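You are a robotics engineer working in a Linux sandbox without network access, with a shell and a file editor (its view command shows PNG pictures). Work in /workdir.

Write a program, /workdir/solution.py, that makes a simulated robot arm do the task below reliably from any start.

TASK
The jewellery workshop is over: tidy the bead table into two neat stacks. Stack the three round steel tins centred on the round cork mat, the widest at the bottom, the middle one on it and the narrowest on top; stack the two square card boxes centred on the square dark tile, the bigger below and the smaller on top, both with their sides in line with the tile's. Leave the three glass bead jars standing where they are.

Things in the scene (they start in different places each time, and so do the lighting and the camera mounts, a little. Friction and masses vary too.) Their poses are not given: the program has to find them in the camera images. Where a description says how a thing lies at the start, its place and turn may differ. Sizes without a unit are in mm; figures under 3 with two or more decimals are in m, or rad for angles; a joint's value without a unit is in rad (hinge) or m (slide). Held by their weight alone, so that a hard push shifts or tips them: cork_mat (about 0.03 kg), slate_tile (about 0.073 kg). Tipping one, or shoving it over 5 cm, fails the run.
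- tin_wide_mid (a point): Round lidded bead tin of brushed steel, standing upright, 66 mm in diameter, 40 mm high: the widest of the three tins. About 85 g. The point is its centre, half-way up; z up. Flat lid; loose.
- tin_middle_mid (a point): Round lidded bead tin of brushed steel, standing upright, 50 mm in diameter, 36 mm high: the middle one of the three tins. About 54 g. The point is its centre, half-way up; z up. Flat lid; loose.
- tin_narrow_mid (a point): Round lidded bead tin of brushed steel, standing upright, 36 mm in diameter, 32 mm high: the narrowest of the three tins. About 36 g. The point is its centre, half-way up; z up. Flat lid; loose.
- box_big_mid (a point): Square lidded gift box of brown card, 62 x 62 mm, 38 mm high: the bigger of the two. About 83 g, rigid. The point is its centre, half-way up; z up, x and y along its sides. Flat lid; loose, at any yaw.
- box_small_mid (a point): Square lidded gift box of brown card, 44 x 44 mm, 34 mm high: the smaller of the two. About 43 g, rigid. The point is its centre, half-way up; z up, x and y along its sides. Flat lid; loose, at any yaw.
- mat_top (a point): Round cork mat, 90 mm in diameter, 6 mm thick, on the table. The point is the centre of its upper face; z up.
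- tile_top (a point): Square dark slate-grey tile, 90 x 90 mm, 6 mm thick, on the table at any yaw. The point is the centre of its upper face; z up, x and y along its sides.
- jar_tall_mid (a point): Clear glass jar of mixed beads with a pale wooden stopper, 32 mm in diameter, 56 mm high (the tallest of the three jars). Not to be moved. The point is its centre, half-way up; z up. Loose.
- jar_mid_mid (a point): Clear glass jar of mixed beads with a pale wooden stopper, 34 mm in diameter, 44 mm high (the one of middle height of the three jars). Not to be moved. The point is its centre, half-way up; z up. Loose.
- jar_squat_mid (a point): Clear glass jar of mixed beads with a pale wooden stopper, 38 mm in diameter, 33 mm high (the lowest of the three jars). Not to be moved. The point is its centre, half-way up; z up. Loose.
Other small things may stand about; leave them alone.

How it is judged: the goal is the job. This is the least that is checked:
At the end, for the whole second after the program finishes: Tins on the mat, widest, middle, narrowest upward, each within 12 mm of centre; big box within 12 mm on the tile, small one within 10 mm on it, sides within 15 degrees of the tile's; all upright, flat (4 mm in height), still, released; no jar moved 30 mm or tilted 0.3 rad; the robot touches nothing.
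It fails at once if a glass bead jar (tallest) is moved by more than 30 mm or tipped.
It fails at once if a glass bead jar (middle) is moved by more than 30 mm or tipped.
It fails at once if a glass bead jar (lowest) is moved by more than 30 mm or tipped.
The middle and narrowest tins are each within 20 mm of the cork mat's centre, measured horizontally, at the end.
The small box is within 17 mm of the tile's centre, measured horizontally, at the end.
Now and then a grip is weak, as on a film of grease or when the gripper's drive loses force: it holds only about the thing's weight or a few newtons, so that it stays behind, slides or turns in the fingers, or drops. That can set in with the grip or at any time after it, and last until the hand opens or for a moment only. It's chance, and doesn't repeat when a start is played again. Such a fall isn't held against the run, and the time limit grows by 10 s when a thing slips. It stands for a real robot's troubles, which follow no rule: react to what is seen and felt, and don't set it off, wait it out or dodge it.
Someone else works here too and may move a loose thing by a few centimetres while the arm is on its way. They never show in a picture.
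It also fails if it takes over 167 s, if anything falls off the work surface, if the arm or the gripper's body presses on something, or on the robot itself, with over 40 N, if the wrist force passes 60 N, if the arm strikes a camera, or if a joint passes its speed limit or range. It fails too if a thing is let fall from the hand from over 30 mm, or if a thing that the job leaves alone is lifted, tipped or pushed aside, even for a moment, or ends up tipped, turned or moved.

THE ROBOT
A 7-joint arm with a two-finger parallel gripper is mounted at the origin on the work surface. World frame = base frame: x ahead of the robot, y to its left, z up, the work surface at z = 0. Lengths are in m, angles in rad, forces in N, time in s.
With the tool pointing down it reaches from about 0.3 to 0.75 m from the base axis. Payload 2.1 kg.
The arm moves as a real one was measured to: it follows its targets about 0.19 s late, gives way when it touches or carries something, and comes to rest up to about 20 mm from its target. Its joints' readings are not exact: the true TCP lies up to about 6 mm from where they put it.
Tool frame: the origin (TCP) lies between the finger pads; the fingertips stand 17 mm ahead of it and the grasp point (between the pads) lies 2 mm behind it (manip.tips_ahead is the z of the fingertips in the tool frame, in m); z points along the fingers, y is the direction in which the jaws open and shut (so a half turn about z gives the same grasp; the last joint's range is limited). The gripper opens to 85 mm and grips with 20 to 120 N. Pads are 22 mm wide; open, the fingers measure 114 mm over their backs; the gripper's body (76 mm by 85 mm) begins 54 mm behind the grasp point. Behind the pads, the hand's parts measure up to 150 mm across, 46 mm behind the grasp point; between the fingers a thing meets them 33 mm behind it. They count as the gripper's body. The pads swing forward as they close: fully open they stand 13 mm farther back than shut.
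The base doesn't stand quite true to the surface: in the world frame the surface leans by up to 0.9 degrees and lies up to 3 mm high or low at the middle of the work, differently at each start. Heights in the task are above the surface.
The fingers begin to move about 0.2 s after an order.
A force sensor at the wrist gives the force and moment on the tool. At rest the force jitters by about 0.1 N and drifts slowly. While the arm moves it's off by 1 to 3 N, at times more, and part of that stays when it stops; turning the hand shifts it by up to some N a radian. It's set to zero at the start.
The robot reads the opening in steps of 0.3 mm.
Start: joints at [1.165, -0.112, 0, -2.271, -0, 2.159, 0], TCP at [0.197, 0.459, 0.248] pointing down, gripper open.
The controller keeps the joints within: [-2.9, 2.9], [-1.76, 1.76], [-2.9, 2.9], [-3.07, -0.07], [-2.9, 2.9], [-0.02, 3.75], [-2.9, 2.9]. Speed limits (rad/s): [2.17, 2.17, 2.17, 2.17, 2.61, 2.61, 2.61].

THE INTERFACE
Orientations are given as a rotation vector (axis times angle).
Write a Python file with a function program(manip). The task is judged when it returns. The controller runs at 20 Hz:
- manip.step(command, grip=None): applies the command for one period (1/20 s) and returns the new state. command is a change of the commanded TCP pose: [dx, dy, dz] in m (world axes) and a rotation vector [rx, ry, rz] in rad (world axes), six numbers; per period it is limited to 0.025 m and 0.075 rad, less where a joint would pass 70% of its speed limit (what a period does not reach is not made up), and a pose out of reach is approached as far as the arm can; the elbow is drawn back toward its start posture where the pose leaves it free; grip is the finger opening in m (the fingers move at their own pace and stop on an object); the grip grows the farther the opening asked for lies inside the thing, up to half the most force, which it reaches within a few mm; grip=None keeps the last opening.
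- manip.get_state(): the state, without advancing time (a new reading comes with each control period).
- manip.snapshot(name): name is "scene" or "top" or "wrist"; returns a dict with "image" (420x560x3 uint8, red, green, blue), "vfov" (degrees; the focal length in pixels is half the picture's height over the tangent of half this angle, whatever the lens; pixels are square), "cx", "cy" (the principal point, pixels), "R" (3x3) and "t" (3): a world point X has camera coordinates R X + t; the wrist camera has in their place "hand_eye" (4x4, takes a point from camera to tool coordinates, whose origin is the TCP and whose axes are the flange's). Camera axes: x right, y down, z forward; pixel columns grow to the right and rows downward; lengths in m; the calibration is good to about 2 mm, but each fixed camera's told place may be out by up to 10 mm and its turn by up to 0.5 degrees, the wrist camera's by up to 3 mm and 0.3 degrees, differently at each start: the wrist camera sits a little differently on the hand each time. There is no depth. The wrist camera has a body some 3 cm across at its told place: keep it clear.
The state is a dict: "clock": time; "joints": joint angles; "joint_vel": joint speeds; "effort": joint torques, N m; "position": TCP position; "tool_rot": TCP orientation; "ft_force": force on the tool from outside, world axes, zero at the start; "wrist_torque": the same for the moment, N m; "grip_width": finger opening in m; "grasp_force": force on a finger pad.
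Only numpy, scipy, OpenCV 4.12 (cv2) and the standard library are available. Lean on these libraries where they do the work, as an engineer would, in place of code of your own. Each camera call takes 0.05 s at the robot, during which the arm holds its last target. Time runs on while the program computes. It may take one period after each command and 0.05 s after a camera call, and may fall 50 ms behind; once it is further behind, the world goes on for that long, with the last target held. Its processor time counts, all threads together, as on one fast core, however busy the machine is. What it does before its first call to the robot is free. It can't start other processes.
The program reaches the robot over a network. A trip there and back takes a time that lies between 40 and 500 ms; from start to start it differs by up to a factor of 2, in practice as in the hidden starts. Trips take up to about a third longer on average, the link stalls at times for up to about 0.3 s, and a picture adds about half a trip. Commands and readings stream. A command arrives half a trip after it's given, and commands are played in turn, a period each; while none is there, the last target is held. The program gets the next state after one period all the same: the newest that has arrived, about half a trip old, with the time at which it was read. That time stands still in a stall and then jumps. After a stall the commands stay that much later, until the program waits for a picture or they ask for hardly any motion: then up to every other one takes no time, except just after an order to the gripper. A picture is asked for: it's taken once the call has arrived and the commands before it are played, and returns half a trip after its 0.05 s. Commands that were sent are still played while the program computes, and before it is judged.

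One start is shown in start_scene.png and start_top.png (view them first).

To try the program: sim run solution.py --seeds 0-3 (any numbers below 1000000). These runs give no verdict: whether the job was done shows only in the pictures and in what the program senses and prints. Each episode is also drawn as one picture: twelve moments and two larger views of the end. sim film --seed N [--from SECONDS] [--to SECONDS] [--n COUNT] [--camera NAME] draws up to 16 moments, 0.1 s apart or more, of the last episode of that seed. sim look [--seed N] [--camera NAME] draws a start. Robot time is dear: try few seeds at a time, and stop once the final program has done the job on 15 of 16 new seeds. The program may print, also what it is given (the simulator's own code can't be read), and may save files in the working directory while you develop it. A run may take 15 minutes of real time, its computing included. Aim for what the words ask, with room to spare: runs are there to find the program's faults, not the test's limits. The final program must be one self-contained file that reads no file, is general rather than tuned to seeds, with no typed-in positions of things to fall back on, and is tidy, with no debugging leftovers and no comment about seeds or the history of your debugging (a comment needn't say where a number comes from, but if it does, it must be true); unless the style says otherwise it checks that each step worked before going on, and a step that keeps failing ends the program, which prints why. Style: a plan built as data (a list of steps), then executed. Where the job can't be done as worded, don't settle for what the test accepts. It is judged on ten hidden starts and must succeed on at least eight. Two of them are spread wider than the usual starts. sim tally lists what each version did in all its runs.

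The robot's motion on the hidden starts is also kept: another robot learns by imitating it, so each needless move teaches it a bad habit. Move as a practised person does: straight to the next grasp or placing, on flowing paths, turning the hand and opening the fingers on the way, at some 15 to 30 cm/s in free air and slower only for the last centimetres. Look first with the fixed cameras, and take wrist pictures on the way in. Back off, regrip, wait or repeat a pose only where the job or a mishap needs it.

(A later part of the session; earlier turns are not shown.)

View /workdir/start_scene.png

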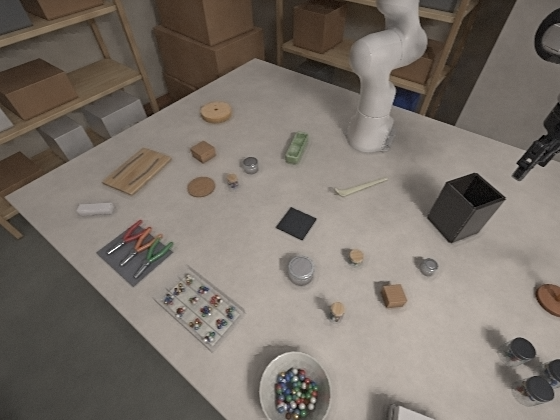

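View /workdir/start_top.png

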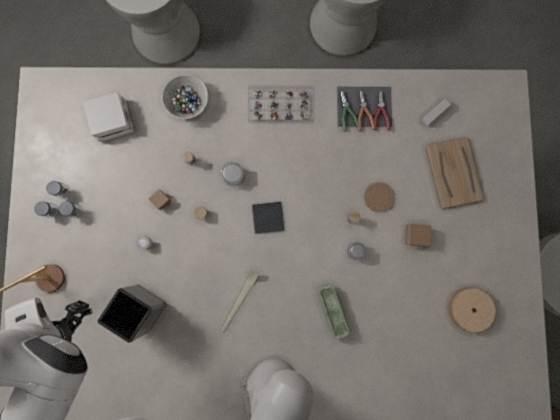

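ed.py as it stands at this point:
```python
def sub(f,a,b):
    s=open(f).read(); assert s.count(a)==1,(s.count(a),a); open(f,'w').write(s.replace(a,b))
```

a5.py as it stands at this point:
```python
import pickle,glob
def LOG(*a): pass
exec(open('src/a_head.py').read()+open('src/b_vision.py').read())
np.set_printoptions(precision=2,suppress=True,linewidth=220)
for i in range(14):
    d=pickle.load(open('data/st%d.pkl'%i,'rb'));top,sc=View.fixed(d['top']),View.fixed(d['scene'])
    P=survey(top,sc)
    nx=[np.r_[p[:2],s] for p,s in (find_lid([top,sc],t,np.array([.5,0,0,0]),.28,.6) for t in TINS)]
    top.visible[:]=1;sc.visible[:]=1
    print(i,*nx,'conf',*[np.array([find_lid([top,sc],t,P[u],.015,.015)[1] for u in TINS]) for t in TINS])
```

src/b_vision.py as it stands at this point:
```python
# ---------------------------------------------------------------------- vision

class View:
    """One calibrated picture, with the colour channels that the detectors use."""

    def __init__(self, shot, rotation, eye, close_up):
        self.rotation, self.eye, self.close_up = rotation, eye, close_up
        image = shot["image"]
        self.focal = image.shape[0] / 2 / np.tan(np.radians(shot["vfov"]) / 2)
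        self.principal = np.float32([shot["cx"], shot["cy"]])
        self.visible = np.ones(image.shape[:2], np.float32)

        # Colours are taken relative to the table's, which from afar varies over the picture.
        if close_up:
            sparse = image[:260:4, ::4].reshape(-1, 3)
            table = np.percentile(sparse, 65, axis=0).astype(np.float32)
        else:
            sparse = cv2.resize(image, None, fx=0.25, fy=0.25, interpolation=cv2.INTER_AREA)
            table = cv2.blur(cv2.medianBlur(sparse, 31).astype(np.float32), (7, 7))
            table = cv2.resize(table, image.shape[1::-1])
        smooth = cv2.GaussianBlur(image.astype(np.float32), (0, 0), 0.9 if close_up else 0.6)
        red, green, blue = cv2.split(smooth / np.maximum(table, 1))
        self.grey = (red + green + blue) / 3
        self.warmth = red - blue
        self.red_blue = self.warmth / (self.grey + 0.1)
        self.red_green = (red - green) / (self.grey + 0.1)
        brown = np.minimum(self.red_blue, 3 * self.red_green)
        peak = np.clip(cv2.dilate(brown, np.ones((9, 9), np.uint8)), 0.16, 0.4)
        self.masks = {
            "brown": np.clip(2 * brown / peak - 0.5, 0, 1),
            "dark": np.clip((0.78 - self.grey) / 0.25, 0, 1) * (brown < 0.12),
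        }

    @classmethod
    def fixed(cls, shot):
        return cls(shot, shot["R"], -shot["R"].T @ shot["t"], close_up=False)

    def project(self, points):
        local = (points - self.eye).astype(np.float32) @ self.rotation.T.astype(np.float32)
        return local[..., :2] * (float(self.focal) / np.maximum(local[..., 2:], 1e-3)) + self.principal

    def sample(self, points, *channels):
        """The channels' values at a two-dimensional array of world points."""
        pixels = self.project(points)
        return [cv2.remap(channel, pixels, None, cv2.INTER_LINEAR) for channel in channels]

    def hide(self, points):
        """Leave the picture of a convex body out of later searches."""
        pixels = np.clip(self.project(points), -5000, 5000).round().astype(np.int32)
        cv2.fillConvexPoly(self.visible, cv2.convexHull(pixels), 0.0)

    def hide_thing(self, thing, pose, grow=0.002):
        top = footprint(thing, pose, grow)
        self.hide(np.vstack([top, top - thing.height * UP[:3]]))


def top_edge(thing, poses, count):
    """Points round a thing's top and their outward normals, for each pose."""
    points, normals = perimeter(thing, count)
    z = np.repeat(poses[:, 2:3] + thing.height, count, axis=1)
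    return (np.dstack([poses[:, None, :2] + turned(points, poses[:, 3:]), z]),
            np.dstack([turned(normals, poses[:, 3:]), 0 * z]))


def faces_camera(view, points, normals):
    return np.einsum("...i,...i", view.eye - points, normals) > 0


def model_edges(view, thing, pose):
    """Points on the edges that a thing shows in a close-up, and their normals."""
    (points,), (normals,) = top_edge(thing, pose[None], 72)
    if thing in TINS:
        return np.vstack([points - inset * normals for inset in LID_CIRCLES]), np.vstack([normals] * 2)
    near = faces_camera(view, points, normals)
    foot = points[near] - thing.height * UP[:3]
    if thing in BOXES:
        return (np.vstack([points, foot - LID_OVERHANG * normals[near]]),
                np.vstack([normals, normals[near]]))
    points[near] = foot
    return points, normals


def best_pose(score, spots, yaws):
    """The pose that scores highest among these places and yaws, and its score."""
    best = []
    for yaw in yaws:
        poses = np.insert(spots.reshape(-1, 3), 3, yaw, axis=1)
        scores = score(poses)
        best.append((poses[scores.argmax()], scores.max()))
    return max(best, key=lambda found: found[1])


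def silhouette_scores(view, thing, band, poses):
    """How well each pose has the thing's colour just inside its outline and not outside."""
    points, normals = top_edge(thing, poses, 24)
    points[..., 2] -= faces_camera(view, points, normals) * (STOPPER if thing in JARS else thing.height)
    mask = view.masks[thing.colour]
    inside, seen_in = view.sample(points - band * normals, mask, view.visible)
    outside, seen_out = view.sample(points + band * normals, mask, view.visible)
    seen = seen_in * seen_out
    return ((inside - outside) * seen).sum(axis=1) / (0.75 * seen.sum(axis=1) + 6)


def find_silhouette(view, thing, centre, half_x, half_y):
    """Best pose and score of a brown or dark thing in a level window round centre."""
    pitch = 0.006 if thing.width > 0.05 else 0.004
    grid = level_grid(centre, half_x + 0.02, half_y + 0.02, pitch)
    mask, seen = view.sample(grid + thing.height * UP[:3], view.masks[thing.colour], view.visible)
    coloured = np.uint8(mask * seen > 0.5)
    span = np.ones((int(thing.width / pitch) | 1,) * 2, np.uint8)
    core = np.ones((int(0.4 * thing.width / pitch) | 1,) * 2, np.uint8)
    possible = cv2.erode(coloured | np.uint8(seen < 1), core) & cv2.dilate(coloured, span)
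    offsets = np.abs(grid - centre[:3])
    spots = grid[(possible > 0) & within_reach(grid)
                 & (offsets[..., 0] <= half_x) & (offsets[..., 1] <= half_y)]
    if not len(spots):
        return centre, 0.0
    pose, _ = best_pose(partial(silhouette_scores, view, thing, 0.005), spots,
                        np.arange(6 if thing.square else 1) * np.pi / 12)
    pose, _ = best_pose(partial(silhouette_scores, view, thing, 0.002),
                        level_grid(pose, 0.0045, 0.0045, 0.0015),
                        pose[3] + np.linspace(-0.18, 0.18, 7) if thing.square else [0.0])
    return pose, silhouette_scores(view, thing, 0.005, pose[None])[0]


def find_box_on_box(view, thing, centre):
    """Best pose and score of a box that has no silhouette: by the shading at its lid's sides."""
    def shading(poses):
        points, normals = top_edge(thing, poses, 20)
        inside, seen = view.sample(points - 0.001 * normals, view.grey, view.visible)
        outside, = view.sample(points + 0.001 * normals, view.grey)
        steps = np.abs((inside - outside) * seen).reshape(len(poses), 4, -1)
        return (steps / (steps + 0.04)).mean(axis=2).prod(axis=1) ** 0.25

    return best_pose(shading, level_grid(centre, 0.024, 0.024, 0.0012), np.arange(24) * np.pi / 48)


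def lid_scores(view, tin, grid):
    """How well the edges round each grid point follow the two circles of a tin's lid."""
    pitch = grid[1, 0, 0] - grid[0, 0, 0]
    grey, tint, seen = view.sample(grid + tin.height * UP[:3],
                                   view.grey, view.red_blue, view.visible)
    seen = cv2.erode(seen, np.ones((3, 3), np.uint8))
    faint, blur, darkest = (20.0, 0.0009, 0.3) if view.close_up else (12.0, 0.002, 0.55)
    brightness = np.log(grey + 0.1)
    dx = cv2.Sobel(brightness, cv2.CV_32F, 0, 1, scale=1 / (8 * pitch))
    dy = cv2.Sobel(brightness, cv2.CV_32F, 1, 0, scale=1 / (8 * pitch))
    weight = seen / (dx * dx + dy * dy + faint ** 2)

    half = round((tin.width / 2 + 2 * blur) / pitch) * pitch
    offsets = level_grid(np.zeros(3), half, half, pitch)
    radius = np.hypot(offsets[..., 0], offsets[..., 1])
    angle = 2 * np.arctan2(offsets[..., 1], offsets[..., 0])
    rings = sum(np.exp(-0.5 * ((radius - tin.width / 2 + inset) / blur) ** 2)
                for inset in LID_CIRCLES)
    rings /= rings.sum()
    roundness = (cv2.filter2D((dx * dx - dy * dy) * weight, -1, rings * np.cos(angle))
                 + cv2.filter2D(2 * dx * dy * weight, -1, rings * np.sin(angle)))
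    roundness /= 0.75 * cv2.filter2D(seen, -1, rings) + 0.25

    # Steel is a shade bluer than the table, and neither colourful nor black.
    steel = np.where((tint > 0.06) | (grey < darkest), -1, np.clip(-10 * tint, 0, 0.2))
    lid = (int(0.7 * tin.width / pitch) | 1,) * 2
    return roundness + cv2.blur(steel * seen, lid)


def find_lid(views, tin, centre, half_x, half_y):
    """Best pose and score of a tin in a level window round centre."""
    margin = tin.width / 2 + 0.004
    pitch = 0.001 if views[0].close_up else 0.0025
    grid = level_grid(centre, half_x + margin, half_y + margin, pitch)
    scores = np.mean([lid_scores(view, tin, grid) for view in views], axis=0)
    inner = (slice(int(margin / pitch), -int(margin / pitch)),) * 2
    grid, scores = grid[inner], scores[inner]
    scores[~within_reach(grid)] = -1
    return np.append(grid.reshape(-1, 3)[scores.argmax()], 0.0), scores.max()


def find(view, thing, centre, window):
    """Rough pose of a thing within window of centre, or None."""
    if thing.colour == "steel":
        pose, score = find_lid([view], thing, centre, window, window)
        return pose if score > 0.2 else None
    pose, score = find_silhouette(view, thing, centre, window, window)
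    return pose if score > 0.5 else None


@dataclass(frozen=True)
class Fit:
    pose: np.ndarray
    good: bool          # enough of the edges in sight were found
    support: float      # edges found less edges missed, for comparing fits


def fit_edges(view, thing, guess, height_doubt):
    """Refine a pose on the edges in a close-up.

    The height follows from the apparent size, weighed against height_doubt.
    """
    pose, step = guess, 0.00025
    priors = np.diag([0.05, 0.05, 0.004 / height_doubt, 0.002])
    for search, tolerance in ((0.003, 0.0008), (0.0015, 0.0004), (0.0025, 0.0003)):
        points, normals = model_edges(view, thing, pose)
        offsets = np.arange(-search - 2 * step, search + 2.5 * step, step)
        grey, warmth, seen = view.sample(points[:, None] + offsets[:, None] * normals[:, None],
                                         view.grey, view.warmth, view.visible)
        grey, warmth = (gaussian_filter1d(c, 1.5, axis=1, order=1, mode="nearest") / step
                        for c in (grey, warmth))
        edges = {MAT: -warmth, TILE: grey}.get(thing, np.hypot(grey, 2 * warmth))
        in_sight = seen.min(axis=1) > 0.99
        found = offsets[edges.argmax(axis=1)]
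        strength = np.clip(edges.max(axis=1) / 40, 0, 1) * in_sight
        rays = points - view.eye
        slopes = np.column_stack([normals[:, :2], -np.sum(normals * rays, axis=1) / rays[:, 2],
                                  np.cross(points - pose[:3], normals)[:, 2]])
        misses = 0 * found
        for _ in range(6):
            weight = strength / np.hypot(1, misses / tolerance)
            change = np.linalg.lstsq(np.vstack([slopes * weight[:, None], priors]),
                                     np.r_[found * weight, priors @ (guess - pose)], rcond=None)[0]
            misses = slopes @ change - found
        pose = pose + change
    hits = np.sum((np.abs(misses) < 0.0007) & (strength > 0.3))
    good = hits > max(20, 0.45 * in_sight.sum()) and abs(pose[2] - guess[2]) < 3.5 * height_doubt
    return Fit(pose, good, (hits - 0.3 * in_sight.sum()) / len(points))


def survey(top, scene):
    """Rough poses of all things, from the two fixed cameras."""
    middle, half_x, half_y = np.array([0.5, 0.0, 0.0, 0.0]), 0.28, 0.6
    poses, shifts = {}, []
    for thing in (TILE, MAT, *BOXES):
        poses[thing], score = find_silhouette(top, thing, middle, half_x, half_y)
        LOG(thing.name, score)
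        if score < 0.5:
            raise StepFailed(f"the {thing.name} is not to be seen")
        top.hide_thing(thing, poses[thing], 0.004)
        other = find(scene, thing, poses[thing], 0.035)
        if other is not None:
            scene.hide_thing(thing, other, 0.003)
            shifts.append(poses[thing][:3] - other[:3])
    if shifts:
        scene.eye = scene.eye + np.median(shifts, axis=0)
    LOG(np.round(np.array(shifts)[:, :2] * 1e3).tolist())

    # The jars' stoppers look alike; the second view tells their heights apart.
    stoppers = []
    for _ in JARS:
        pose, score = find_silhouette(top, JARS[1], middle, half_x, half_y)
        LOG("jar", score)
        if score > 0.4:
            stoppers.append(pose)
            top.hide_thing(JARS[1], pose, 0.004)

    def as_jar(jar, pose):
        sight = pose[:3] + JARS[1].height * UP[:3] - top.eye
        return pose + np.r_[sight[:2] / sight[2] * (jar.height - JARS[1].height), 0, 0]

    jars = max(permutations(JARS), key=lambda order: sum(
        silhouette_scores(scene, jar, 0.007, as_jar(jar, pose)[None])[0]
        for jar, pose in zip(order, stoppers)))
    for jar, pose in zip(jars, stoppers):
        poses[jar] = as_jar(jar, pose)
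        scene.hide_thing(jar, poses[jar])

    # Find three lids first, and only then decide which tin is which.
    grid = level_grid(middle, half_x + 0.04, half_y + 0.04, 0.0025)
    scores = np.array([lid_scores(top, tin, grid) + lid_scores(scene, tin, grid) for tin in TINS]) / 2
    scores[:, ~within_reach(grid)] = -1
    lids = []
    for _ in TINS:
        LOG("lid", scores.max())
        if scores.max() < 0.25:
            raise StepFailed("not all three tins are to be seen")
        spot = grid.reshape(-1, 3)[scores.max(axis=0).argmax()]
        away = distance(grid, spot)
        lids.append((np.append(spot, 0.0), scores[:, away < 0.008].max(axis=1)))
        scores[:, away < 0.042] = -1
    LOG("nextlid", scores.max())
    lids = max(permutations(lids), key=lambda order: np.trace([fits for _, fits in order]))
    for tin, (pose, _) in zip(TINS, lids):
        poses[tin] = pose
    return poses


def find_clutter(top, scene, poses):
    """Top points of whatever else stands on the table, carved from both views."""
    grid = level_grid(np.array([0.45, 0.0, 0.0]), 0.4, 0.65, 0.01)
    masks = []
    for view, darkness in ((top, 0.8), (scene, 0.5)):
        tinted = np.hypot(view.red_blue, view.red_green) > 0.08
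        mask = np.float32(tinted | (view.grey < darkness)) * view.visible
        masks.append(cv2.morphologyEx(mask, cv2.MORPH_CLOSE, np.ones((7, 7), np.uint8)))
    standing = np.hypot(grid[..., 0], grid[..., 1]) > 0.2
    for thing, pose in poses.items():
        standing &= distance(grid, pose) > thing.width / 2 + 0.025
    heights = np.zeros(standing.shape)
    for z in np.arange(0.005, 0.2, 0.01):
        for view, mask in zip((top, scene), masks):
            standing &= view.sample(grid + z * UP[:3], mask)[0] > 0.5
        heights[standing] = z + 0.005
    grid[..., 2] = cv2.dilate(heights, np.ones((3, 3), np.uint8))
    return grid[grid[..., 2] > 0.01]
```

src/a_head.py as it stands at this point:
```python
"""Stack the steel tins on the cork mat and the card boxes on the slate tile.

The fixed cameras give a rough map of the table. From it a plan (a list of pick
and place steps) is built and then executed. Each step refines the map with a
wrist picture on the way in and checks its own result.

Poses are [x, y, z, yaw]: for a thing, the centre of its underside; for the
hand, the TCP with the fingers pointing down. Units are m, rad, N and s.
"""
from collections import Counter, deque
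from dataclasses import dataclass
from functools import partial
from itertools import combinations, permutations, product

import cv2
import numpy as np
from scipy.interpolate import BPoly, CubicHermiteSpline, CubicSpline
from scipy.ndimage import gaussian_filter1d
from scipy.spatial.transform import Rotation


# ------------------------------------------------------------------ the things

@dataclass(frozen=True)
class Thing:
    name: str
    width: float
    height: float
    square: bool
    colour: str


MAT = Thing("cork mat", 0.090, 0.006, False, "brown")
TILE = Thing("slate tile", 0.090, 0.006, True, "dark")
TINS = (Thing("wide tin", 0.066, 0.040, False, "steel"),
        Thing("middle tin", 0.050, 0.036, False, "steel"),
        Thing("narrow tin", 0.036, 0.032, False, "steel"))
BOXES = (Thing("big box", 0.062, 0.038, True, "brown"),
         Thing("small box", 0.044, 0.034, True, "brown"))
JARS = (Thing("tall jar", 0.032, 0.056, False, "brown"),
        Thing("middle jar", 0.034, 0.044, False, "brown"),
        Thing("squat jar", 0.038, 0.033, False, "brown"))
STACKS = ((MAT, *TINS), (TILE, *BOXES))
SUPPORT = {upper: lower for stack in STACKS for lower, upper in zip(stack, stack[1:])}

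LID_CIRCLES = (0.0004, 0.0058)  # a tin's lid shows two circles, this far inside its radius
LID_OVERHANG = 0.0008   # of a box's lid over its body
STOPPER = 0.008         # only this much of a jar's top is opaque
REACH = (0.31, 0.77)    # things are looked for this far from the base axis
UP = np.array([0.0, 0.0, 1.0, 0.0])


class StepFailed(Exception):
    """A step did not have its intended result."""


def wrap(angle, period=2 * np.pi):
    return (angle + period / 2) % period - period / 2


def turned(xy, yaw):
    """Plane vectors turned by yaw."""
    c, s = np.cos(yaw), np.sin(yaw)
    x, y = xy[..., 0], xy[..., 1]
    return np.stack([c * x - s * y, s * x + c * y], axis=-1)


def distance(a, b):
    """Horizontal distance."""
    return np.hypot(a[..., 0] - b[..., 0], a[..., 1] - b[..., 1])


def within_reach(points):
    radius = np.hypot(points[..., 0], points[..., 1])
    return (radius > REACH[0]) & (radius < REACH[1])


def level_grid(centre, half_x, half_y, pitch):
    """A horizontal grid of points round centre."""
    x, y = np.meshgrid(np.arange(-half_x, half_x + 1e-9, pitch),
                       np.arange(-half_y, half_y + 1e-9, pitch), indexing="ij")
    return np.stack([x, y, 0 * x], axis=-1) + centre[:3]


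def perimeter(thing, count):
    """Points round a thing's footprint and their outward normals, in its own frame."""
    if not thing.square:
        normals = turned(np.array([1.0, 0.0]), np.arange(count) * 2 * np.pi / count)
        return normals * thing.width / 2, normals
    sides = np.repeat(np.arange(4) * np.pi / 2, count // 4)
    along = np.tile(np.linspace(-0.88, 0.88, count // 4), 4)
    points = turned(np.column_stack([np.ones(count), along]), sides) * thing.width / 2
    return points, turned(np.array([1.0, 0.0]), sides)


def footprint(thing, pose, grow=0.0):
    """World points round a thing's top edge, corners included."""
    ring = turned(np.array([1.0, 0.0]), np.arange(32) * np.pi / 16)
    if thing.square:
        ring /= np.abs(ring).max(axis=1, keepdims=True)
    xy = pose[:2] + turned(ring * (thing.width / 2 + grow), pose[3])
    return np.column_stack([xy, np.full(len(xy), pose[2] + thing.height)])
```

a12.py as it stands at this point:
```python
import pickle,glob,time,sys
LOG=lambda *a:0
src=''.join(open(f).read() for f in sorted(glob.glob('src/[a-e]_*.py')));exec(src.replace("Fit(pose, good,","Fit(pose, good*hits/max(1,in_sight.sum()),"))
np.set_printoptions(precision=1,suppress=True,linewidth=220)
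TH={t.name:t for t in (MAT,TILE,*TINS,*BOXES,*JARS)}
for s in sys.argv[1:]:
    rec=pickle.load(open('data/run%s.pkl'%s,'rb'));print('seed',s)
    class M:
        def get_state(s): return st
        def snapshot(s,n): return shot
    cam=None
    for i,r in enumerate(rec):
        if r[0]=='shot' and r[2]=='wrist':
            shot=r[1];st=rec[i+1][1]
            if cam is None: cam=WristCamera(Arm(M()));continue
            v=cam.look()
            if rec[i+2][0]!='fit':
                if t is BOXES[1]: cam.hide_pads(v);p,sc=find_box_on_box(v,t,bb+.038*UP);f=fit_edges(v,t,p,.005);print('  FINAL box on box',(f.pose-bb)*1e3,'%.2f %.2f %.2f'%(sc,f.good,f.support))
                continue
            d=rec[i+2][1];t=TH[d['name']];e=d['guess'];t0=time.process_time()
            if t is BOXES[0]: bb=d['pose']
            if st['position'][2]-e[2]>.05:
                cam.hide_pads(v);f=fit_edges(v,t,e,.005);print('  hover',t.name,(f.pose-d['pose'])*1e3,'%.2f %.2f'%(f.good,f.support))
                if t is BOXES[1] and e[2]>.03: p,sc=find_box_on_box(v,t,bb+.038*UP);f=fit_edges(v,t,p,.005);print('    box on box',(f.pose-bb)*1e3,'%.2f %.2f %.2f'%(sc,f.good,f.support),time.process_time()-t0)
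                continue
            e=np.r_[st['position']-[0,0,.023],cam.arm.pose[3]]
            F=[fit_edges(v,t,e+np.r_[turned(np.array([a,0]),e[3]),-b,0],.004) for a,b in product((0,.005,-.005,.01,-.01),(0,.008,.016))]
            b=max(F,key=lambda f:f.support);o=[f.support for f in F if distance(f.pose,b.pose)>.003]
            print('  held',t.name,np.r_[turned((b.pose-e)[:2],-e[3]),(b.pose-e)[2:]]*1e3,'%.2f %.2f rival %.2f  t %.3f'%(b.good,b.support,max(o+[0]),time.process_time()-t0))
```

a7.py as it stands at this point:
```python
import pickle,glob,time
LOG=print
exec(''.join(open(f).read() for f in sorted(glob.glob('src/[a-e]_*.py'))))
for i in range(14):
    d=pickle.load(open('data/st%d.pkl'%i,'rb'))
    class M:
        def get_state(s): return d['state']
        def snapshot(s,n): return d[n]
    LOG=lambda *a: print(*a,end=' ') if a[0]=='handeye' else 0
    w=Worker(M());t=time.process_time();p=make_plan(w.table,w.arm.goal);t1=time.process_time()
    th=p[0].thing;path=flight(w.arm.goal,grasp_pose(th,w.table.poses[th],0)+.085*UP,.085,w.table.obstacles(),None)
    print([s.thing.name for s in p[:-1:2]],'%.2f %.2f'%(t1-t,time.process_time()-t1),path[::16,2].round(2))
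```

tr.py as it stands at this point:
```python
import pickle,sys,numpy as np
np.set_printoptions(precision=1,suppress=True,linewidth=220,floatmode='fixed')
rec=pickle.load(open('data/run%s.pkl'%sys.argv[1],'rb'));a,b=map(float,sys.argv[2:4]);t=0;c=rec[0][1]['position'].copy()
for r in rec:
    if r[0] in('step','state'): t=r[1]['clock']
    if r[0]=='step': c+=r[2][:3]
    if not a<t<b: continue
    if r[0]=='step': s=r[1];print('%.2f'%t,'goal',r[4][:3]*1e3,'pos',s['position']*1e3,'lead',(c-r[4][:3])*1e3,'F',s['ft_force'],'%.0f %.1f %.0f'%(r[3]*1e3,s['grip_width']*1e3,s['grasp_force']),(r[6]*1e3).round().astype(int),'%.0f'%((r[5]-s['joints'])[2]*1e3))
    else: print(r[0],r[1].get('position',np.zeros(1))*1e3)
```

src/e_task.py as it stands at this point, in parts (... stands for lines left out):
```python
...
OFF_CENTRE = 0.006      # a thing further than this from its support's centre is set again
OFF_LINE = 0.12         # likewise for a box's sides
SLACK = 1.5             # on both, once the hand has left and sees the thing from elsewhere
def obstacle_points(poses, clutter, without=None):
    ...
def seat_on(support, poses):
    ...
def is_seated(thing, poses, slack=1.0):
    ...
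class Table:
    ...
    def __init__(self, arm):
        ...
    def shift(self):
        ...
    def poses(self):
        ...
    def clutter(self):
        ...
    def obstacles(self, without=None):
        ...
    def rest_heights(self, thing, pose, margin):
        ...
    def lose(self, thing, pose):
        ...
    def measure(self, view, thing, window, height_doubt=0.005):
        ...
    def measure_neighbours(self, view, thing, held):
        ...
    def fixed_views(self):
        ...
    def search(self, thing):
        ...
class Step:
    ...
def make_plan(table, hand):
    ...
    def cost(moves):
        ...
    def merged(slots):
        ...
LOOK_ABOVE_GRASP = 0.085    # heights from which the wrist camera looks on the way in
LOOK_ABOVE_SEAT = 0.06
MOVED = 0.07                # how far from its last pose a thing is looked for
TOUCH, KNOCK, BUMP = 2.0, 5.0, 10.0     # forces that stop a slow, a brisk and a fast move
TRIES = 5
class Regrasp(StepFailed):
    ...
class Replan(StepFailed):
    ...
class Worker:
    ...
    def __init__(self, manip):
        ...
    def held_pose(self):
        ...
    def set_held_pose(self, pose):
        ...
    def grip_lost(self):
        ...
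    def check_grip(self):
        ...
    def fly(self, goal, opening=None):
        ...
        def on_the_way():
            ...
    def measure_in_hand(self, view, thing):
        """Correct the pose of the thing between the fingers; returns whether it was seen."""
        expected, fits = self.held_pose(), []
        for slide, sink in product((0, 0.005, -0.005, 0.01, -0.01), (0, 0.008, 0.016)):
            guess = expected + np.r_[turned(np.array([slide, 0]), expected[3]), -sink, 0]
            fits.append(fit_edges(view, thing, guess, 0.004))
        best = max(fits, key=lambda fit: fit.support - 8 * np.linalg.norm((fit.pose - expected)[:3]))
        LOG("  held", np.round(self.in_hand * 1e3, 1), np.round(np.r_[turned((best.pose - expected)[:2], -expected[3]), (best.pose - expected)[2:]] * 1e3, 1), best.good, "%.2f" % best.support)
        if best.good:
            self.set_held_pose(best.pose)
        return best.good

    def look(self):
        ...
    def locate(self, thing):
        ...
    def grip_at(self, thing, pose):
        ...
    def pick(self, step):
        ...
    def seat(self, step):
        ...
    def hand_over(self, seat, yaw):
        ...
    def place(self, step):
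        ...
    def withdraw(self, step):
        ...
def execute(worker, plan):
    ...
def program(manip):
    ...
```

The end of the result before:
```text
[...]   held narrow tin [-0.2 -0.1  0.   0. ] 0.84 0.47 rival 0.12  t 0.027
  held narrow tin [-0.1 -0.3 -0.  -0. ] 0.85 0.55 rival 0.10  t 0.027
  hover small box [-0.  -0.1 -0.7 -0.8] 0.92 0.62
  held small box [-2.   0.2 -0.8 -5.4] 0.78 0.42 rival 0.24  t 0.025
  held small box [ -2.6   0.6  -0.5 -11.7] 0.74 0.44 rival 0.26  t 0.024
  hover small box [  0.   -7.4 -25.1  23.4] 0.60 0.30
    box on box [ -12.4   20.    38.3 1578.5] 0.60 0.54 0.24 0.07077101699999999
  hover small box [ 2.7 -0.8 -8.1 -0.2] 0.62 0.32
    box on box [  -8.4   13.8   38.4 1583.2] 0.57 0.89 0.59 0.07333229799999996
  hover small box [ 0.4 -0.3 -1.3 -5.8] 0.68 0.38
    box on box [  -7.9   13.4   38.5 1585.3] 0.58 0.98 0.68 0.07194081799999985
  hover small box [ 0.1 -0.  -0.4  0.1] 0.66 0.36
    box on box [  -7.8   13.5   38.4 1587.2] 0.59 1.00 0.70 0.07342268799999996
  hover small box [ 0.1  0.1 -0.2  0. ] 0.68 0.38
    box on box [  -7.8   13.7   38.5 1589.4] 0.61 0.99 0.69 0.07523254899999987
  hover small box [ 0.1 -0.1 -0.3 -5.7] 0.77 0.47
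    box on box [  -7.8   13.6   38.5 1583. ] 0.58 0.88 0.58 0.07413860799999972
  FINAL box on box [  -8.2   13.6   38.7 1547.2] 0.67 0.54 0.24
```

```bash
cd /workdir; python3 - <<'E'
from ed import sub
f='src/b_vision.py'
sub(f,"top_edge(thing, pose[None], 72)","top_edge(thing, pose[None], 160)")
sub(f,'''        grey, warmth = (gaussian_filter1d(c, 1.5, axis=1, order=1, mode="nearest") / step
''','''        # Smoothing along the edge keeps the grain of steel and card from passing for it.
        grey, warmth = (gaussian_filter(c, (2.5, 1.5), order=(0, 1), mode="nearest") / step
''')
sub(f,'''    hits = np.sum((np.abs(misses) < 0.0007) & (strength > 0.3))
    good = hits > max(20, 0.45 * in_sight.sum()) and abs(pose[2] - guess[2]) < 3.5 * height_doubt
    return Fit(pose, good, (hits - 0.3 * in_sight.sum()) / len(points))''','''    hits = (np.abs(misses) < 0.0007) & (strength > 0.2)
    share = hits.sum() / max(in_sight.sum(), 60)
    good = share > 0.5 and abs(pose[2] - guess[2]) < 3.5 * height_doubt
    return Fit(pose, good, (strength[hits].sum() - 0.15 * in_sight.sum()) / len(points))''')
sub(f,"np.clip(edges.max(axis=1) / 40, 0, 1) * in_sight","in_sight * (1 - 40 / (40 + edges.max(axis=1).clip(0)))")
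sub('src/a_head.py',"import gaussian_filter1d","import gaussian_filter, gaussian_filter1d")
sub('a12.py',"good*hits/max(1,in_sight.sum())","share")
E
OPENBLAS_NUM_THREADS=1 python3 a12.py 0 1 2 4 5 | sort -s -k1,3
```

```text
    box on box [ -12.4   20.    38.2 1572.9] 0.60 0.62 0.29 0.08013853000000015
    box on box [  -8.4   13.8   38.3 1583.6] 0.57 0.85 0.40 0.08494288300000008
    box on box [  -8.    13.5   38.5 1583. ] 0.58 1.00 0.46 0.0846788919999999
    box on box [  -7.9   13.5   38.3 1586.6] 0.59 1.00 0.46 0.08765493399999968
    box on box [  -7.8   13.7   38.5 1586.9] 0.61 1.00 0.48 0.08316993199999967
    box on box [  -7.9   13.7   38.5 1581.5] 0.58 0.88 0.41 0.07737061
  FINAL box on box [ 1.9 -1.9 37.3 -7.5] 0.68 0.95 0.47
  FINAL box on box [  -7.6   12.6   38.9 1547.9] 0.67 0.53 0.26
  held big box [ 4.2 -2.4  0.2  6.3] 0.85 0.23 rival 0.18  t 0.048
  held big box [  8.7   4.7 -15.9   3.9] 0.56 0.25 rival 0.24  t 0.051
  held big box [ 1.  -0.6  0.8 -4. ] 0.90 0.32 rival 0.23  t 0.049
  held big box [-10.9   0.    1.1  -6.7] 0.87 0.44 rival 0.36  t 0.050
  held big box [ 0.2 -0.4  0.8 -7.2] 0.96 0.37 rival 0.26  t 0.042
  held big box [ 0.  -0.2  1.4 -8.6] 0.89 0.41 rival 0.29  t 0.045
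  held big box [ 0.9 -4.2 -7.8 -0.6] 0.52 0.19 rival 0.19  t 0.048
  held big box [-1.3 -1.7  0.2 -5.7] 0.95 0.44 rival 0.32  t 0.046
  held big box [ 0.6 -2.   0.3 -3.5] 0.84 0.25 rival 0.20  t 0.044
  held big box [ 0.5 -1.8  0.4 -8.6] 0.73 0.29 rival 0.29  t 0.043
  held middle tin [-2.7 -0.1  0.4  0. ] 0.85 0.47 rival 0.16  t 0.063
  held middle tin [-2.3 -0.6  0.3 -0. ] 0.89 0.55 rival 0.17  t 0.066
  held middle tin [-0.9 -0.8  2.5 -0. ] 0.75 0.28 rival 0.10  t 0.048
  held middle tin [ 0.1 -0.5  2.4 -0. ] 0.78 0.33 rival 0.05  t 0.050
  held middle tin [-0.4  0.   2.5 -0. ] 0.90 0.40 rival 0.10  t 0.057
  held middle tin [ 0.1  0.5  2.4 -0. ] 0.81 0.39 rival 0.11  t 0.050
  held middle tin [-0.1 -0.2  1.6 -0. ] 0.77 0.36 rival 0.08  t 0.050
  held middle tin [ 0.2 -0.2  3.1 -0. ] 0.85 0.42 rival 0.14  t 0.049
  held middle tin [ 0.9 -0.4  1.  -0. ] 0.70 0.29 rival 0.12  t 0.056
  held middle tin [-0.5 -0.   1.  -0. ] 0.78 0.42 rival 0.10  t 0.054
  held narrow tin [ 0.9 -0.2 -0.2  0. ] 0.94 0.53 rival 0.26  t 0.056
  held narrow tin [ 1.  -0.1  0.2 -0. ] 0.86 0.49 rival 0.27  t 0.060
  held narrow tin [-1.8 -0.8 -0.6 -0. ] 0.81 0.44 rival 0.27  t 0.051
  held narrow tin [-2.5 -1.2 -0.8  0. ] 0.91 0.57 rival 0.38  t 0.052
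  held narrow tin [-1.4 -0.2  1.9 -0. ] 0.95 0.46 rival 0.12  t 0.051
  held narrow tin [-1.5 -0.3  1.9  0. ] 0.91 0.49 rival 0.13  t 0.054
  held narrow tin [ 0.  -0.1 -0.   0. ] 0.82 0.42 rival 0.23  t 0.051
  held narrow tin [-0.3 -0.3  0.7  0. ] 0.89 0.51 rival 0.19  t 0.058
  held narrow tin [-0.3 -0.1  0.2  0. ] 0.85 0.39 rival 0.11  t 0.053
  held narrow tin [-0.2 -0.2  0.2 -0. ] 0.89 0.50 rival 0.18  t 0.051
  held small box [-1.8 -0.2  1.  -0.3] 0.72 0.32 rival 0.24  t 0.047
  held small box [ 1.  -1.3  0.5 10.6] 0.55 0.28 rival 0.21  t 0.046
  held small box [ 0.8 -0.1 -0.8  4.1] 0.86 0.43 rival 0.22  t 0.043
  held small box [-0.8 -0.4 -1.  10. ] 0.68 0.41 rival 0.36  t 0.040
  held small box [ -0.7  -0.6  -0.1 -13.9] 0.92 0.38 rival 0.17  t 0.046
  held small box [ -1.1   1.1   0.1 -11. ] 0.90 0.55 rival 0.30  t 0.043
  held small box [-1.8  0.1 -0.2 15.8] 0.72 0.31 rival 0.18  t 0.041
  held small box [-1.4 -1.4  0.2 14.1] 0.86 0.49 rival 0.28  t 0.040
  held small box [-1.9  0.3 -1.  -2.5] 0.89 0.42 rival 0.23  t 0.041
  held small box [ -2.5   0.6  -0.7 -12.1] 0.79 0.46 rival 0.34  t 0.040
  held wide tin [-0.2 -0.8  1.1  0. ] 0.63 0.21 rival 0.15  t 0.059
  held wide tin [-0.9 -0.2  2.3 -0. ] 0.78 0.34 rival 0.13  t 0.057
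  held wide tin [-3.4 -0.6  0.3 -0. ] 0.46 0.12 rival 0.07  t 0.062
  held wide tin [-0.3  0.4 -7.6 -0. ] 0.38 0.07 rival 0.06  t 0.059
  held wide tin [ 0.9 -0.9  1.   0. ] 0.66 0.19 rival 0.09  t 0.056
  held wide tin [ 0.9 -0.3  1.5  0. ] 0.56 0.18 rival 0.08  t 0.051
  held wide tin [-0.5  1.1 -7.7  0. ] 0.39 0.10 rival 0.08  t 0.058
  held wide tin [ 0.1 -0.9  1.4 -0. ] 0.51 0.15 rival 0.11  t 0.055
  held wide tin [ 0.5 -1.1  0.8  0. ] 0.41 0.10 rival 0.08  t 0.060
  held wide tin [-0.  -0.5  2.5  0. ] 0.60 0.23 rival 0.09  t 0.058
  hover big box [-0.4  0.2  1.1 -1.8] 0.83 0.50
  hover big box [-0.1 -0.3  1.   0.4] 0.98 0.63
  hover big box [-0.  -0.   0.2 -0.9] 1.00 0.63
  hover big box [-0.3  0.1  1.  -0.4] 0.86 0.48
  hover big box [-0.2  0.9  2.8 -3.2] 0.77 0.44
  hover middle tin [-0.3 -0.   0.9 -0. ] 0.85 0.45
  hover middle tin [-0.8 -1.4  3.6  0. ] 0.63 0.21
  hover middle tin [-1.6 -0.   4.7  0. ] 0.84 0.40
  hover middle tin [-0.8 -1.3  3.9  0. ] 0.78 0.39
  hover middle tin [-0.1 -0.1  0.4 -0. ] 0.73 0.36
  hover narrow tin [-0.3 -0.1  0.7  0. ] 0.82 0.39
  hover narrow tin [-1.8 -1.5  5.5 -0. ] 0.75 0.30
  hover narrow tin [-2.6 -0.   7.3 -0. ] 0.80 0.34
  hover narrow tin [-0.4 -0.1  0.5  0. ] 0.68 0.29
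  hover narrow tin [-0.8  1.7  5.3  0. ] 0.65 0.28
  hover small box [ 0.1  0.  -0.7 -0.4] 0.83 0.52
  hover small box [ 0.  -0.1  0.  -1.4] 0.82 0.49
  hover small box [-0.6 -0.1  1.4 -3.6] 1.00 0.62
  hover small box [-0.1  0.1  0.4 -0.5] 0.88 0.48
  hover small box [-0.  -0.1 -0.5 -2.9] 0.94 0.55
  hover small box [  0.8   2.  -25.5   1.2] 0.46 0.21
  hover small box [-3.1 -4.1 -8.2  5.9] 0.58 0.25
  hover small box [ 0.4 -0.3 -1.3 -2.6] 0.65 0.37
  hover small box [ 0.2 -0.1 -0.6  1.2] 0.61 0.35
  hover small box [ 0.2 -0.1 -0.3  3.3] 0.67 0.38
  hover small box [ 0.2 -0.1 -0.5 -6.9] 0.78 0.42
  hover wide tin [-0.7  0.6  2.   0. ] 0.75 0.37
  hover wide tin [-0.5  0.2  0.4 -0. ] 0.60 0.17
  hover wide tin [ 0.4 -0.1 -0.3  0. ] 0.72 0.32
  hover wide tin [-0.8 -0.8  2.6  0. ] 0.85 0.39
  hover wide tin [-0.5 -0.7  2.1 -0. ] 0.88 0.51
seed 0
seed 1
seed 2
seed 4
seed 5
```

```bash
cd /workdir; cat > a13.py <<'E'
import pickle,glob,time,sys
LOG=lambda *a:0
src=''.join(open(f).read() for f in sorted(glob.glob('src/[a-e]_*.py')));exec(src)
ims=[]
for s,t,k in ((1,TINS[0],0),(1,TINS[0],1),(4,TINS[0],0),(5,TINS[0],0),(0,BOXES[0],1),(1,BOXES[0],1),(4,BOXES[0],0),(5,BOXES[0],1)):
    rec=pickle.load(open('data/run%s.pkl'%s,'rb'))
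    class M:
        def get_state(s): return st
        def snapshot(s,n): return shot
    cam=None
    for i,r in enumerate(rec):
        if r[0]=='shot' and r[2]=='wrist':
            shot=r[1];st=rec[i+1][1]
            if cam is None: cam=WristCamera(Arm(M()));continue
            if rec[i+2][0]!='fit' or rec[i+2][1]['name']!=t.name or st['position'][2]-rec[i+2][1]['guess'][2]>.05: continue
            k-=1
            if k!=-1: continue
            v=cam.look();e=np.r_[st['position']-[0,0,.020],cam.arm.pose[3]];f=fit_edges(v,t,e,.004);print((f.pose-e)*1e3,f.support)
            I=cv2.resize(shot['image'][...,::-1],None,fx=2,fy=2,interpolation=cv2.INTER_CUBIC)
            P,N=model_edges(v,t,f.pose)
            for u in v.project(P[::3])*2+.5: cv2.circle(I,tuple(int(round(x)) for x in u),0,(0,255,0),-1)
            g=v.sample(P[:160,None]+np.arange(-.012,.008,.0001)[:,None]*N[:160,None],v.grey)[0]
            ims.append(np.vstack([I[370:830,290:760],cv2.cvtColor(cv2.resize(np.clip(g.T*190,0,255).astype('u1'),(470,200)),cv2.COLOR_GRAY2BGR)]))
cv2.imwrite('v0.png',np.vstack([np.hstack(ims[:4]),np.hstack(ims[4:])]))
E
python3 a13.py
```

View /workdir/v0.png

```text
[8.26743057e-01 6.06651037e-01 7.10731431e-01 1.77635684e-12] 0.16322532176971435
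[-1.03345832e+00 -3.40852017e+00  5.01033469e-01  1.55431223e-12] 0.05623028039932252
[ 5.74763186e-01 -2.98462429e-01  5.85742681e-01 -1.33226763e-12] 0.1139397954940796
[ 4.16964668e-01 -3.38562522e-01  1.02389601e+00  1.77635684e-12] 0.24238278865814208
[ 0.30019949 -1.31698603  2.31660058  0.68603051] 0.3944990234375
[-0.10012894  0.16915801 -0.66454311 -1.65189891] 0.3541763000488281
[-1.52486231  1.88065223  0.13748817 -2.82602149] 0.2794434585571289
[-0.47645355  0.553591    1.21730146 -6.53903671] 0.3059797592163086
```

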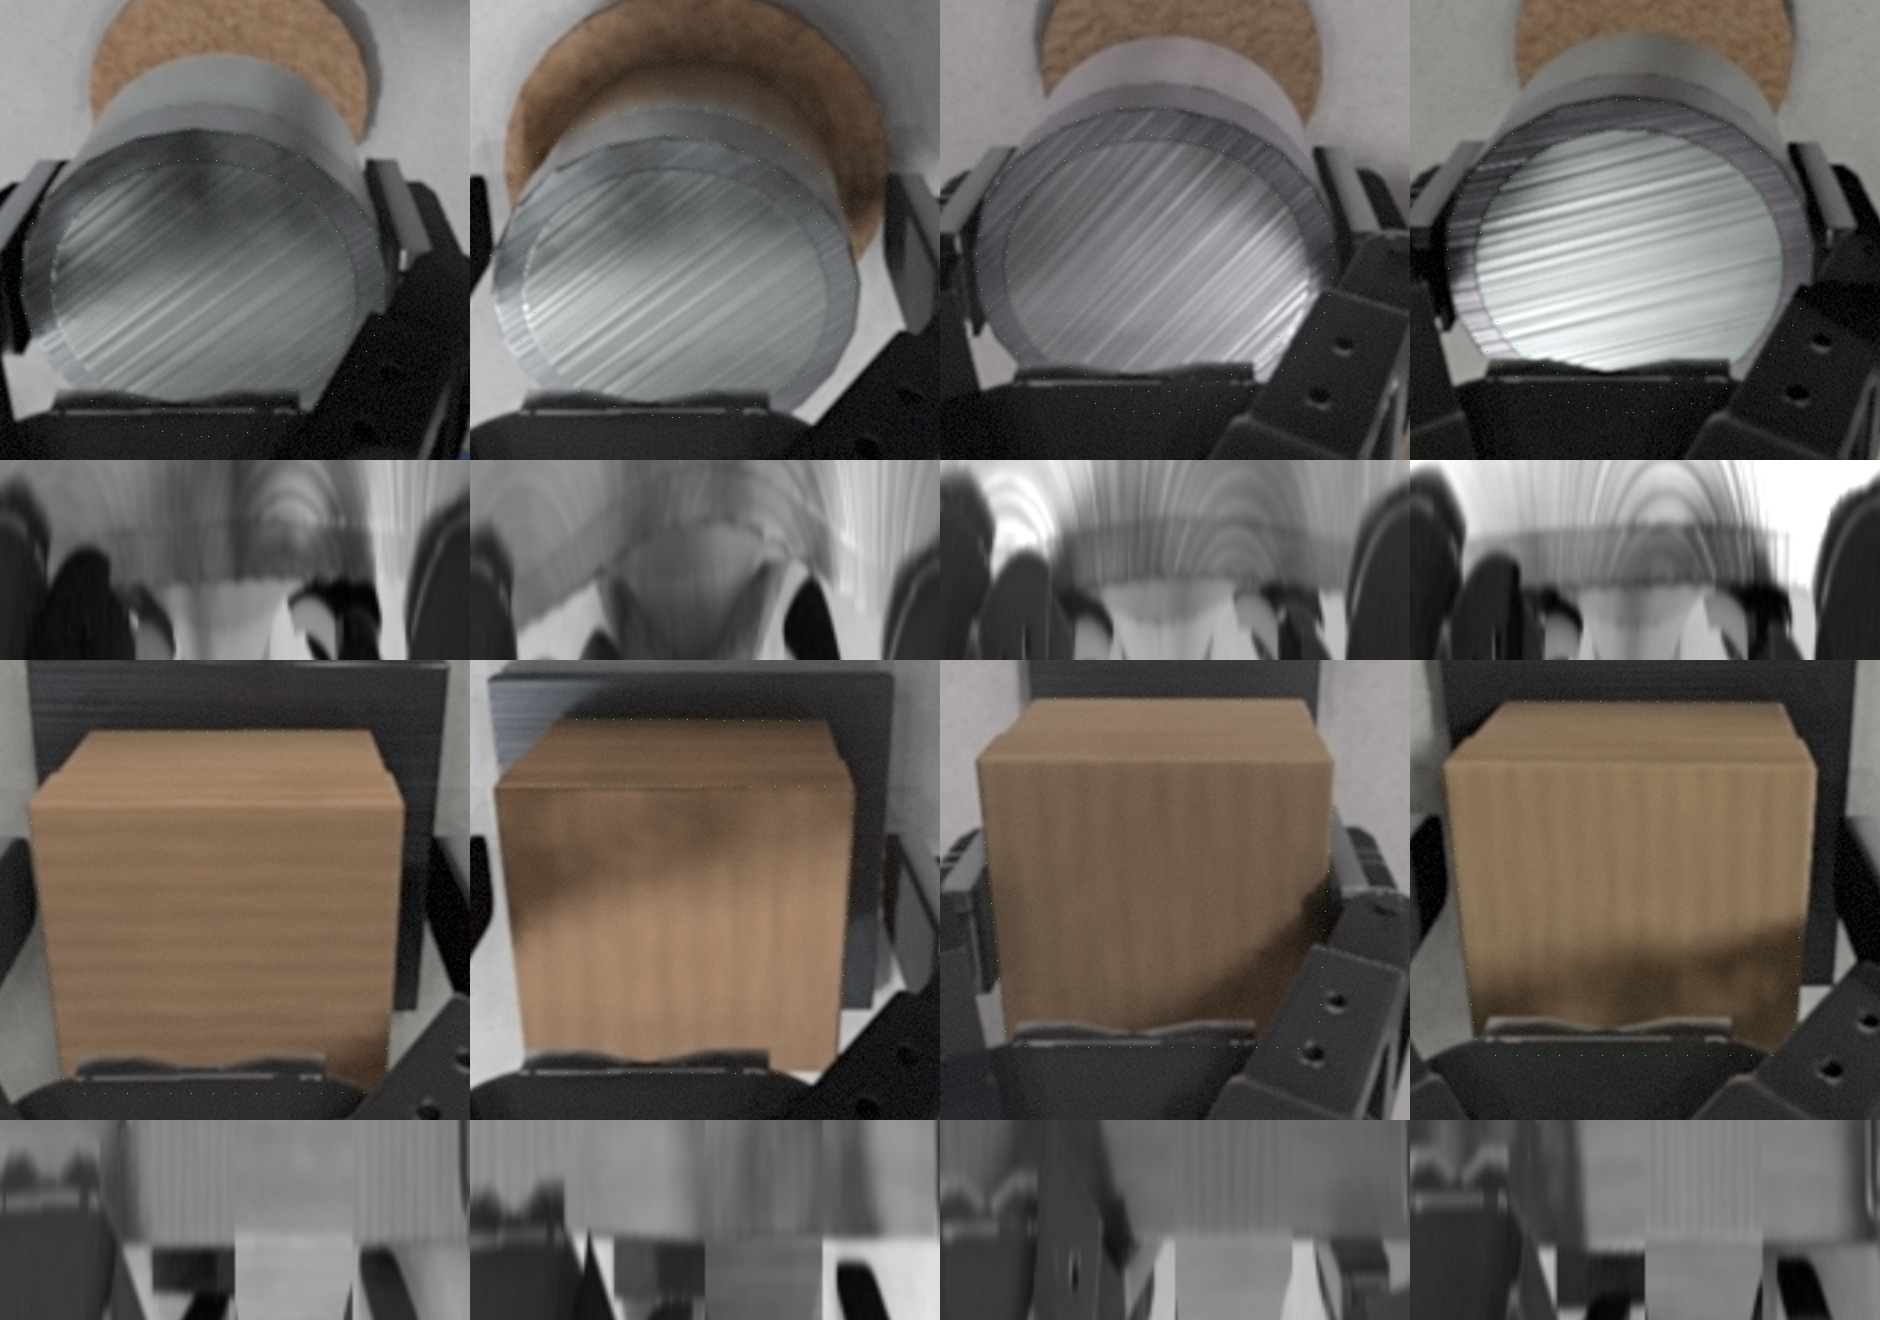

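```bash
cd /workdir; python3 - <<'E'
from ed import sub
f='src/b_vision.py'
s=open(f).read()
a=s.index("    if thing in TINS:\n        return np.vstack");b=s.index("def best_pose")
s=s[:a]+'''    if thing in (MAT, TILE):
        points[faces_camera(view, points, normals), 2] -= thing.height
        return points, normals
    near = faces_camera(view, points + 0.012 * normals, normals)
    foot = points[near] - thing.height * UP[:3] - LID_OVERHANG * normals[near]
    lid = [points - inset * normals for inset in (LID_CIRCLES if thing in TINS else [0.0])]
    return np.vstack(lid + [foot]), np.vstack([normals] * len(lid) + [normals[near]])


'''+s[b:]
s=s.replace("def survey(",'''def fit_between_fingers(view, thing, expected):
    """Fit a thing that is between the fingers, where it may have slid sideways or down."""
    x, y, z = np.mgrid[-0.012:0.012:25j, -0.002:0.002:3j, -0.021:0.006:19j].reshape(3, -1)
    shifts = np.column_stack([turned(np.column_stack([x, y]), expected[3]), z])
    points, normals = (array[::3] for array in model_edges(view, thing, expected))
    points = points + shifts[:, None]
    inside, seen = view.sample(points - 0.0007 * normals, view.grey, view.visible)
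    outside, = view.sample(points + 0.0007 * normals, view.grey)
    steps = np.abs(cv2.blur(inside - outside, (3, 1)))
    contrast = np.mean(seen * (steps / (steps + 0.05) - 0.3), axis=1)
    best = np.argmax(contrast - 3 * np.linalg.norm(shifts, axis=1))
    return fit_edges(view, thing, expected + np.append(shifts[best], 0.0), 0.002)


def survey(''').replace("share > 0.5 and","share > 0.45 and")
open(f,'w').write(s)
sub('src/a_head.py',"of a box's lid over its body","of a tin's or a box's lid over its body")
f='src/e_task.py'
s=open(f).read()
a=s.index("        expected, fits = self.held_pose()");b=s.index('        LOG("  held"')
s=s[:a]+'''        expected = self.held_pose()
        best = fit_between_fingers(view, thing, expected)
'''+s[b:]
open(f,'w').write(s)
s=open('a12.py').read()
s=s.replace("F=[fit_edges(v,t,e+np.r_[turned(np.array([a,0]),e[3]),-b,0],.004) for a,b in product((0,.005,-.005,.01,-.01),(0,.008,.016))]","F=[fit_between_fingers(v,t,e+np.r_[turned(np.array([a,0]),e[3]),b,0]) for a,b in ((0,0),(.007,0),(-.007,0),(0,.012))]")
s=s[:s.index("            b=max(F")]+"""            b=F[0];print('  held',t.name,np.r_[turned((b.pose-e)[:2],-e[3]),(b.pose-e)[2:]]*1e3,'%.2f %.2f t %.3f'%(b.good,b.support,(time.process_time()-t0)/4),np.array([np.linalg.norm((f.pose-b.pose)[:3]) for f in F[1:]])*1e3)
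"""
open('a12.py','w').write(s)
E
OPENBLAS_NUM_THREADS=1 python3 a12.py 0 1 2 4 5 | sort -s -k1,3 | grep -E "held|tin"
```

```text
  held big box [ 0.7 -0.2  6.2  1.9] 0.94 0.31 t 0.009 [0. 0. 0.]
  held big box [ 0.8 -0.2  6.5  2.4] 0.94 0.45 t 0.009 [0.  0.  2.4]
  held big box [ 0.7 -0.2  1.7 -2.5] 0.98 0.36 t 0.009 [0. 0. 0.]
  held big box [-10.8  -0.2   0.4  -0.7] 0.74 0.43 t 0.009 [11.2  0.   0. ]
  held big box [-0.1 -0.2  1.5 -5.7] 0.97 0.36 t 0.009 [0. 0. 0.]
  held big box [-0.  -0.3  1.7 -3.4] 0.90 0.42 t 0.010 [0.  1.1 8.3]
  held big box [-2.3 -0.1  3.1 -0.5] 0.99 0.35 t 0.009 [0.  0.  6.6]
  held big box [-1.3 -1.7  0.1 -4.6] 0.94 0.44 t 0.010 [ 0.   0.  11.8]
  held big box [-0.8 -0.1  4.7 -4.1] 0.94 0.29 t 0.009 [0.  0.  1.4]
  held big box [-1.3  0.5  6.2 -6. ] 0.96 0.42 t 0.009 [0.  0.  1.1]
  held middle tin [-3.7  0.   1.6  0. ] 0.83 0.43 t 0.019 [0. 0. 0.]
  held middle tin [-2.  -0.7  0.   0. ] 0.82 0.49 t 0.020 [0.  1.3 1.3]
  held middle tin [-2.5 -0.4  4.5 -0. ] 0.77 0.29 t 0.018 [0. 0. 0.]
  held middle tin [-1.5 -0.   4.6  0. ] 0.72 0.32 t 0.020 [0. 0. 0.]
  held middle tin [-1.   0.   3.4 -0. ] 0.92 0.41 t 0.017 [0. 0. 1.]
  held middle tin [-0.4  0.4  3.2 -0. ] 0.96 0.49 t 0.017 [0. 0. 0.]
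  held middle tin [-0.3 -0.1  1.9  0. ] 0.64 0.28 t 0.017 [1.4 1.4 1.4]
  held middle tin [-0.2 -0.2  3.7  0. ] 0.78 0.37 t 0.018 [0.  0.  2.5]
  held middle tin [-0.7 -0.3  2.9  0. ] 0.72 0.29 t 0.020 [0. 0. 0.]
  held middle tin [-0.7  0.1  1.5  0. ] 0.76 0.39 t 0.017 [0. 0. 0.]
  held narrow tin [-0.4 -0.1  1.4 -0. ] 0.82 0.42 t 0.020 [0. 0. 0.]
  held narrow tin [-0.9 -0.   2.7 -0. ] 0.72 0.38 t 0.020 [0. 0. 0.]
  held narrow tin [-3.5 -0.8  1.4  0. ] 0.57 0.27 t 0.019 [ 0.   0.  15.3]
  held narrow tin [-0.4 -1.8 -4.1 -0. ] 0.75 0.42 t 0.019 [0. 0. 0.]
  held narrow tin [-3.2 -0.   4.4  0. ] 0.91 0.42 t 0.017 [0. 0. 0.]
  held narrow tin [-2.4 -0.2  3.2  0. ] 0.95 0.53 t 0.017 [0.  0.  1.3]
  held narrow tin [-0.  -0.1  0.   0. ] 0.67 0.32 t 0.020 [0.  3.6 3.6]
  held narrow tin [-0.8 -0.3  1.4  0. ] 0.79 0.43 t 0.020 [0. 0. 0.]
  held narrow tin [-1.3  0.2  1.5 -0. ] 0.69 0.30 t 0.018 [0. 0. 0.]
  held narrow tin [ 0.  -0.3 -0.   0. ] 0.79 0.42 t 0.017 [0. 0. 0.]
  held small box [-2.1 -0.2  1.5 -4.1] 0.72 0.32 t 0.009 [0. 0. 0.]
  held small box [-2.9 -0.1  4.7  7.8] 0.65 0.38 t 0.010 [0.  1.7 3.3]
  held small box [ 1.2 -0.2 -1.4  5.7] 0.87 0.44 t 0.009 [0. 0. 0.]
  held small box [-0.4 -0.5 -1.5 13.8] 0.69 0.42 t 0.009 [0. 0. 0.]
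  held small box [ -0.1  -0.6  -1.  -12.8] 0.89 0.36 t 0.009 [0.  0.  2.5]
  held small box [-2.   1.2  1.2 -4.3] 0.69 0.40 t 0.010 [0. 0. 0.]
  held small box [-0.8  0.  -1.3 12.6] 0.86 0.37 t 0.009 [0. 0. 0.]
  held small box [-1.3 -1.4  0.1 14.3] 0.86 0.50 t 0.009 [0. 0. 0.]
  held small box [ -0.7  -0.1  -2.7 -11.4] 0.95 0.43 t 0.009 [0. 0. 0.]
  held small box [-2.1  0.5 -1.4 -8.1] 0.79 0.46 t 0.009 [ 0.   0.  12.4]
  held wide tin [-1.8 -0.   3.4 -0. ] 0.75 0.29 t 0.019 [0.  0.  1.4]
  held wide tin [-1.5  0.1  3.3 -0. ] 0.62 0.25 t 0.019 [0. 0. 0.]
  held wide tin [-0.5  0.2  6.1  0. ] 0.68 0.21 t 0.019 [0. 0. 0.]
  held wide tin [ 3.4 -1.3  1.7 -0. ] 0.41 0.06 t 0.019 [ 0.  17.7  5.1]
  held wide tin [-0.6  0.   4.7 -0. ] 0.91 0.33 t 0.017 [0.  0.  1.2]
  held wide tin [-0.6 -0.1  4.7  0. ] 0.76 0.29 t 0.016 [0. 0. 0.]
  held wide tin [-1.3 -0.3  6.1 -0. ] 0.50 0.12 t 0.019 [0. 0. 0.]
  held wide tin [-1.7 -0.5  6.2  0. ] 0.85 0.32 t 0.019 [0.  0.  1.1]
  held wide tin [-1.7 -0.   6.1  0. ] 0.62 0.20 t 0.019 [0.  0.  1.4]
  held wide tin [-1.2 -0.1  5.7 -0. ] 0.73 0.31 t 0.021 [0. 0. 0.]
  hover middle tin [-0.3  0.   0.9 -0. ] 0.70 0.33
  hover middle tin [-0.7 -1.5  3.8 -0. ] 0.62 0.21
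  hover middle tin [-1.7  0.   4.8  0. ] 0.78 0.36
  hover middle tin [-0.8 -1.2  3.8  0. ] 0.71 0.33
  hover middle tin [-0.1 -0.1  0.5 -0. ] 0.63 0.29
  hover narrow tin [-0.3 -0.1  0.6  0. ] 0.73 0.32
  hover narrow tin [-1.8 -1.6  5.5 -0. ] 0.64 0.23
  hover narrow tin [-2.8 -0.   7.5 -0. ] 0.77 0.32
  hover narrow tin [-0.4 -0.1  0.4  0. ] 0.58 0.22
  hover narrow tin [-1.1  2.1  5.6  0. ] 0.74 0.32
  hover wide tin [-0.7  0.6  2.1  0. ] 0.71 0.33
  hover wide tin [-0.4  0.1  0.4  0. ] 0.57 0.15
  hover wide tin [ 0.1 -0.   0.2  0. ] 0.72 0.31
  hover wide tin [-0.7 -0.8  2.5  0. ] 0.77 0.33
  hover wide tin [-0.4 -0.7  2.  -0. ] 0.80 0.44
```

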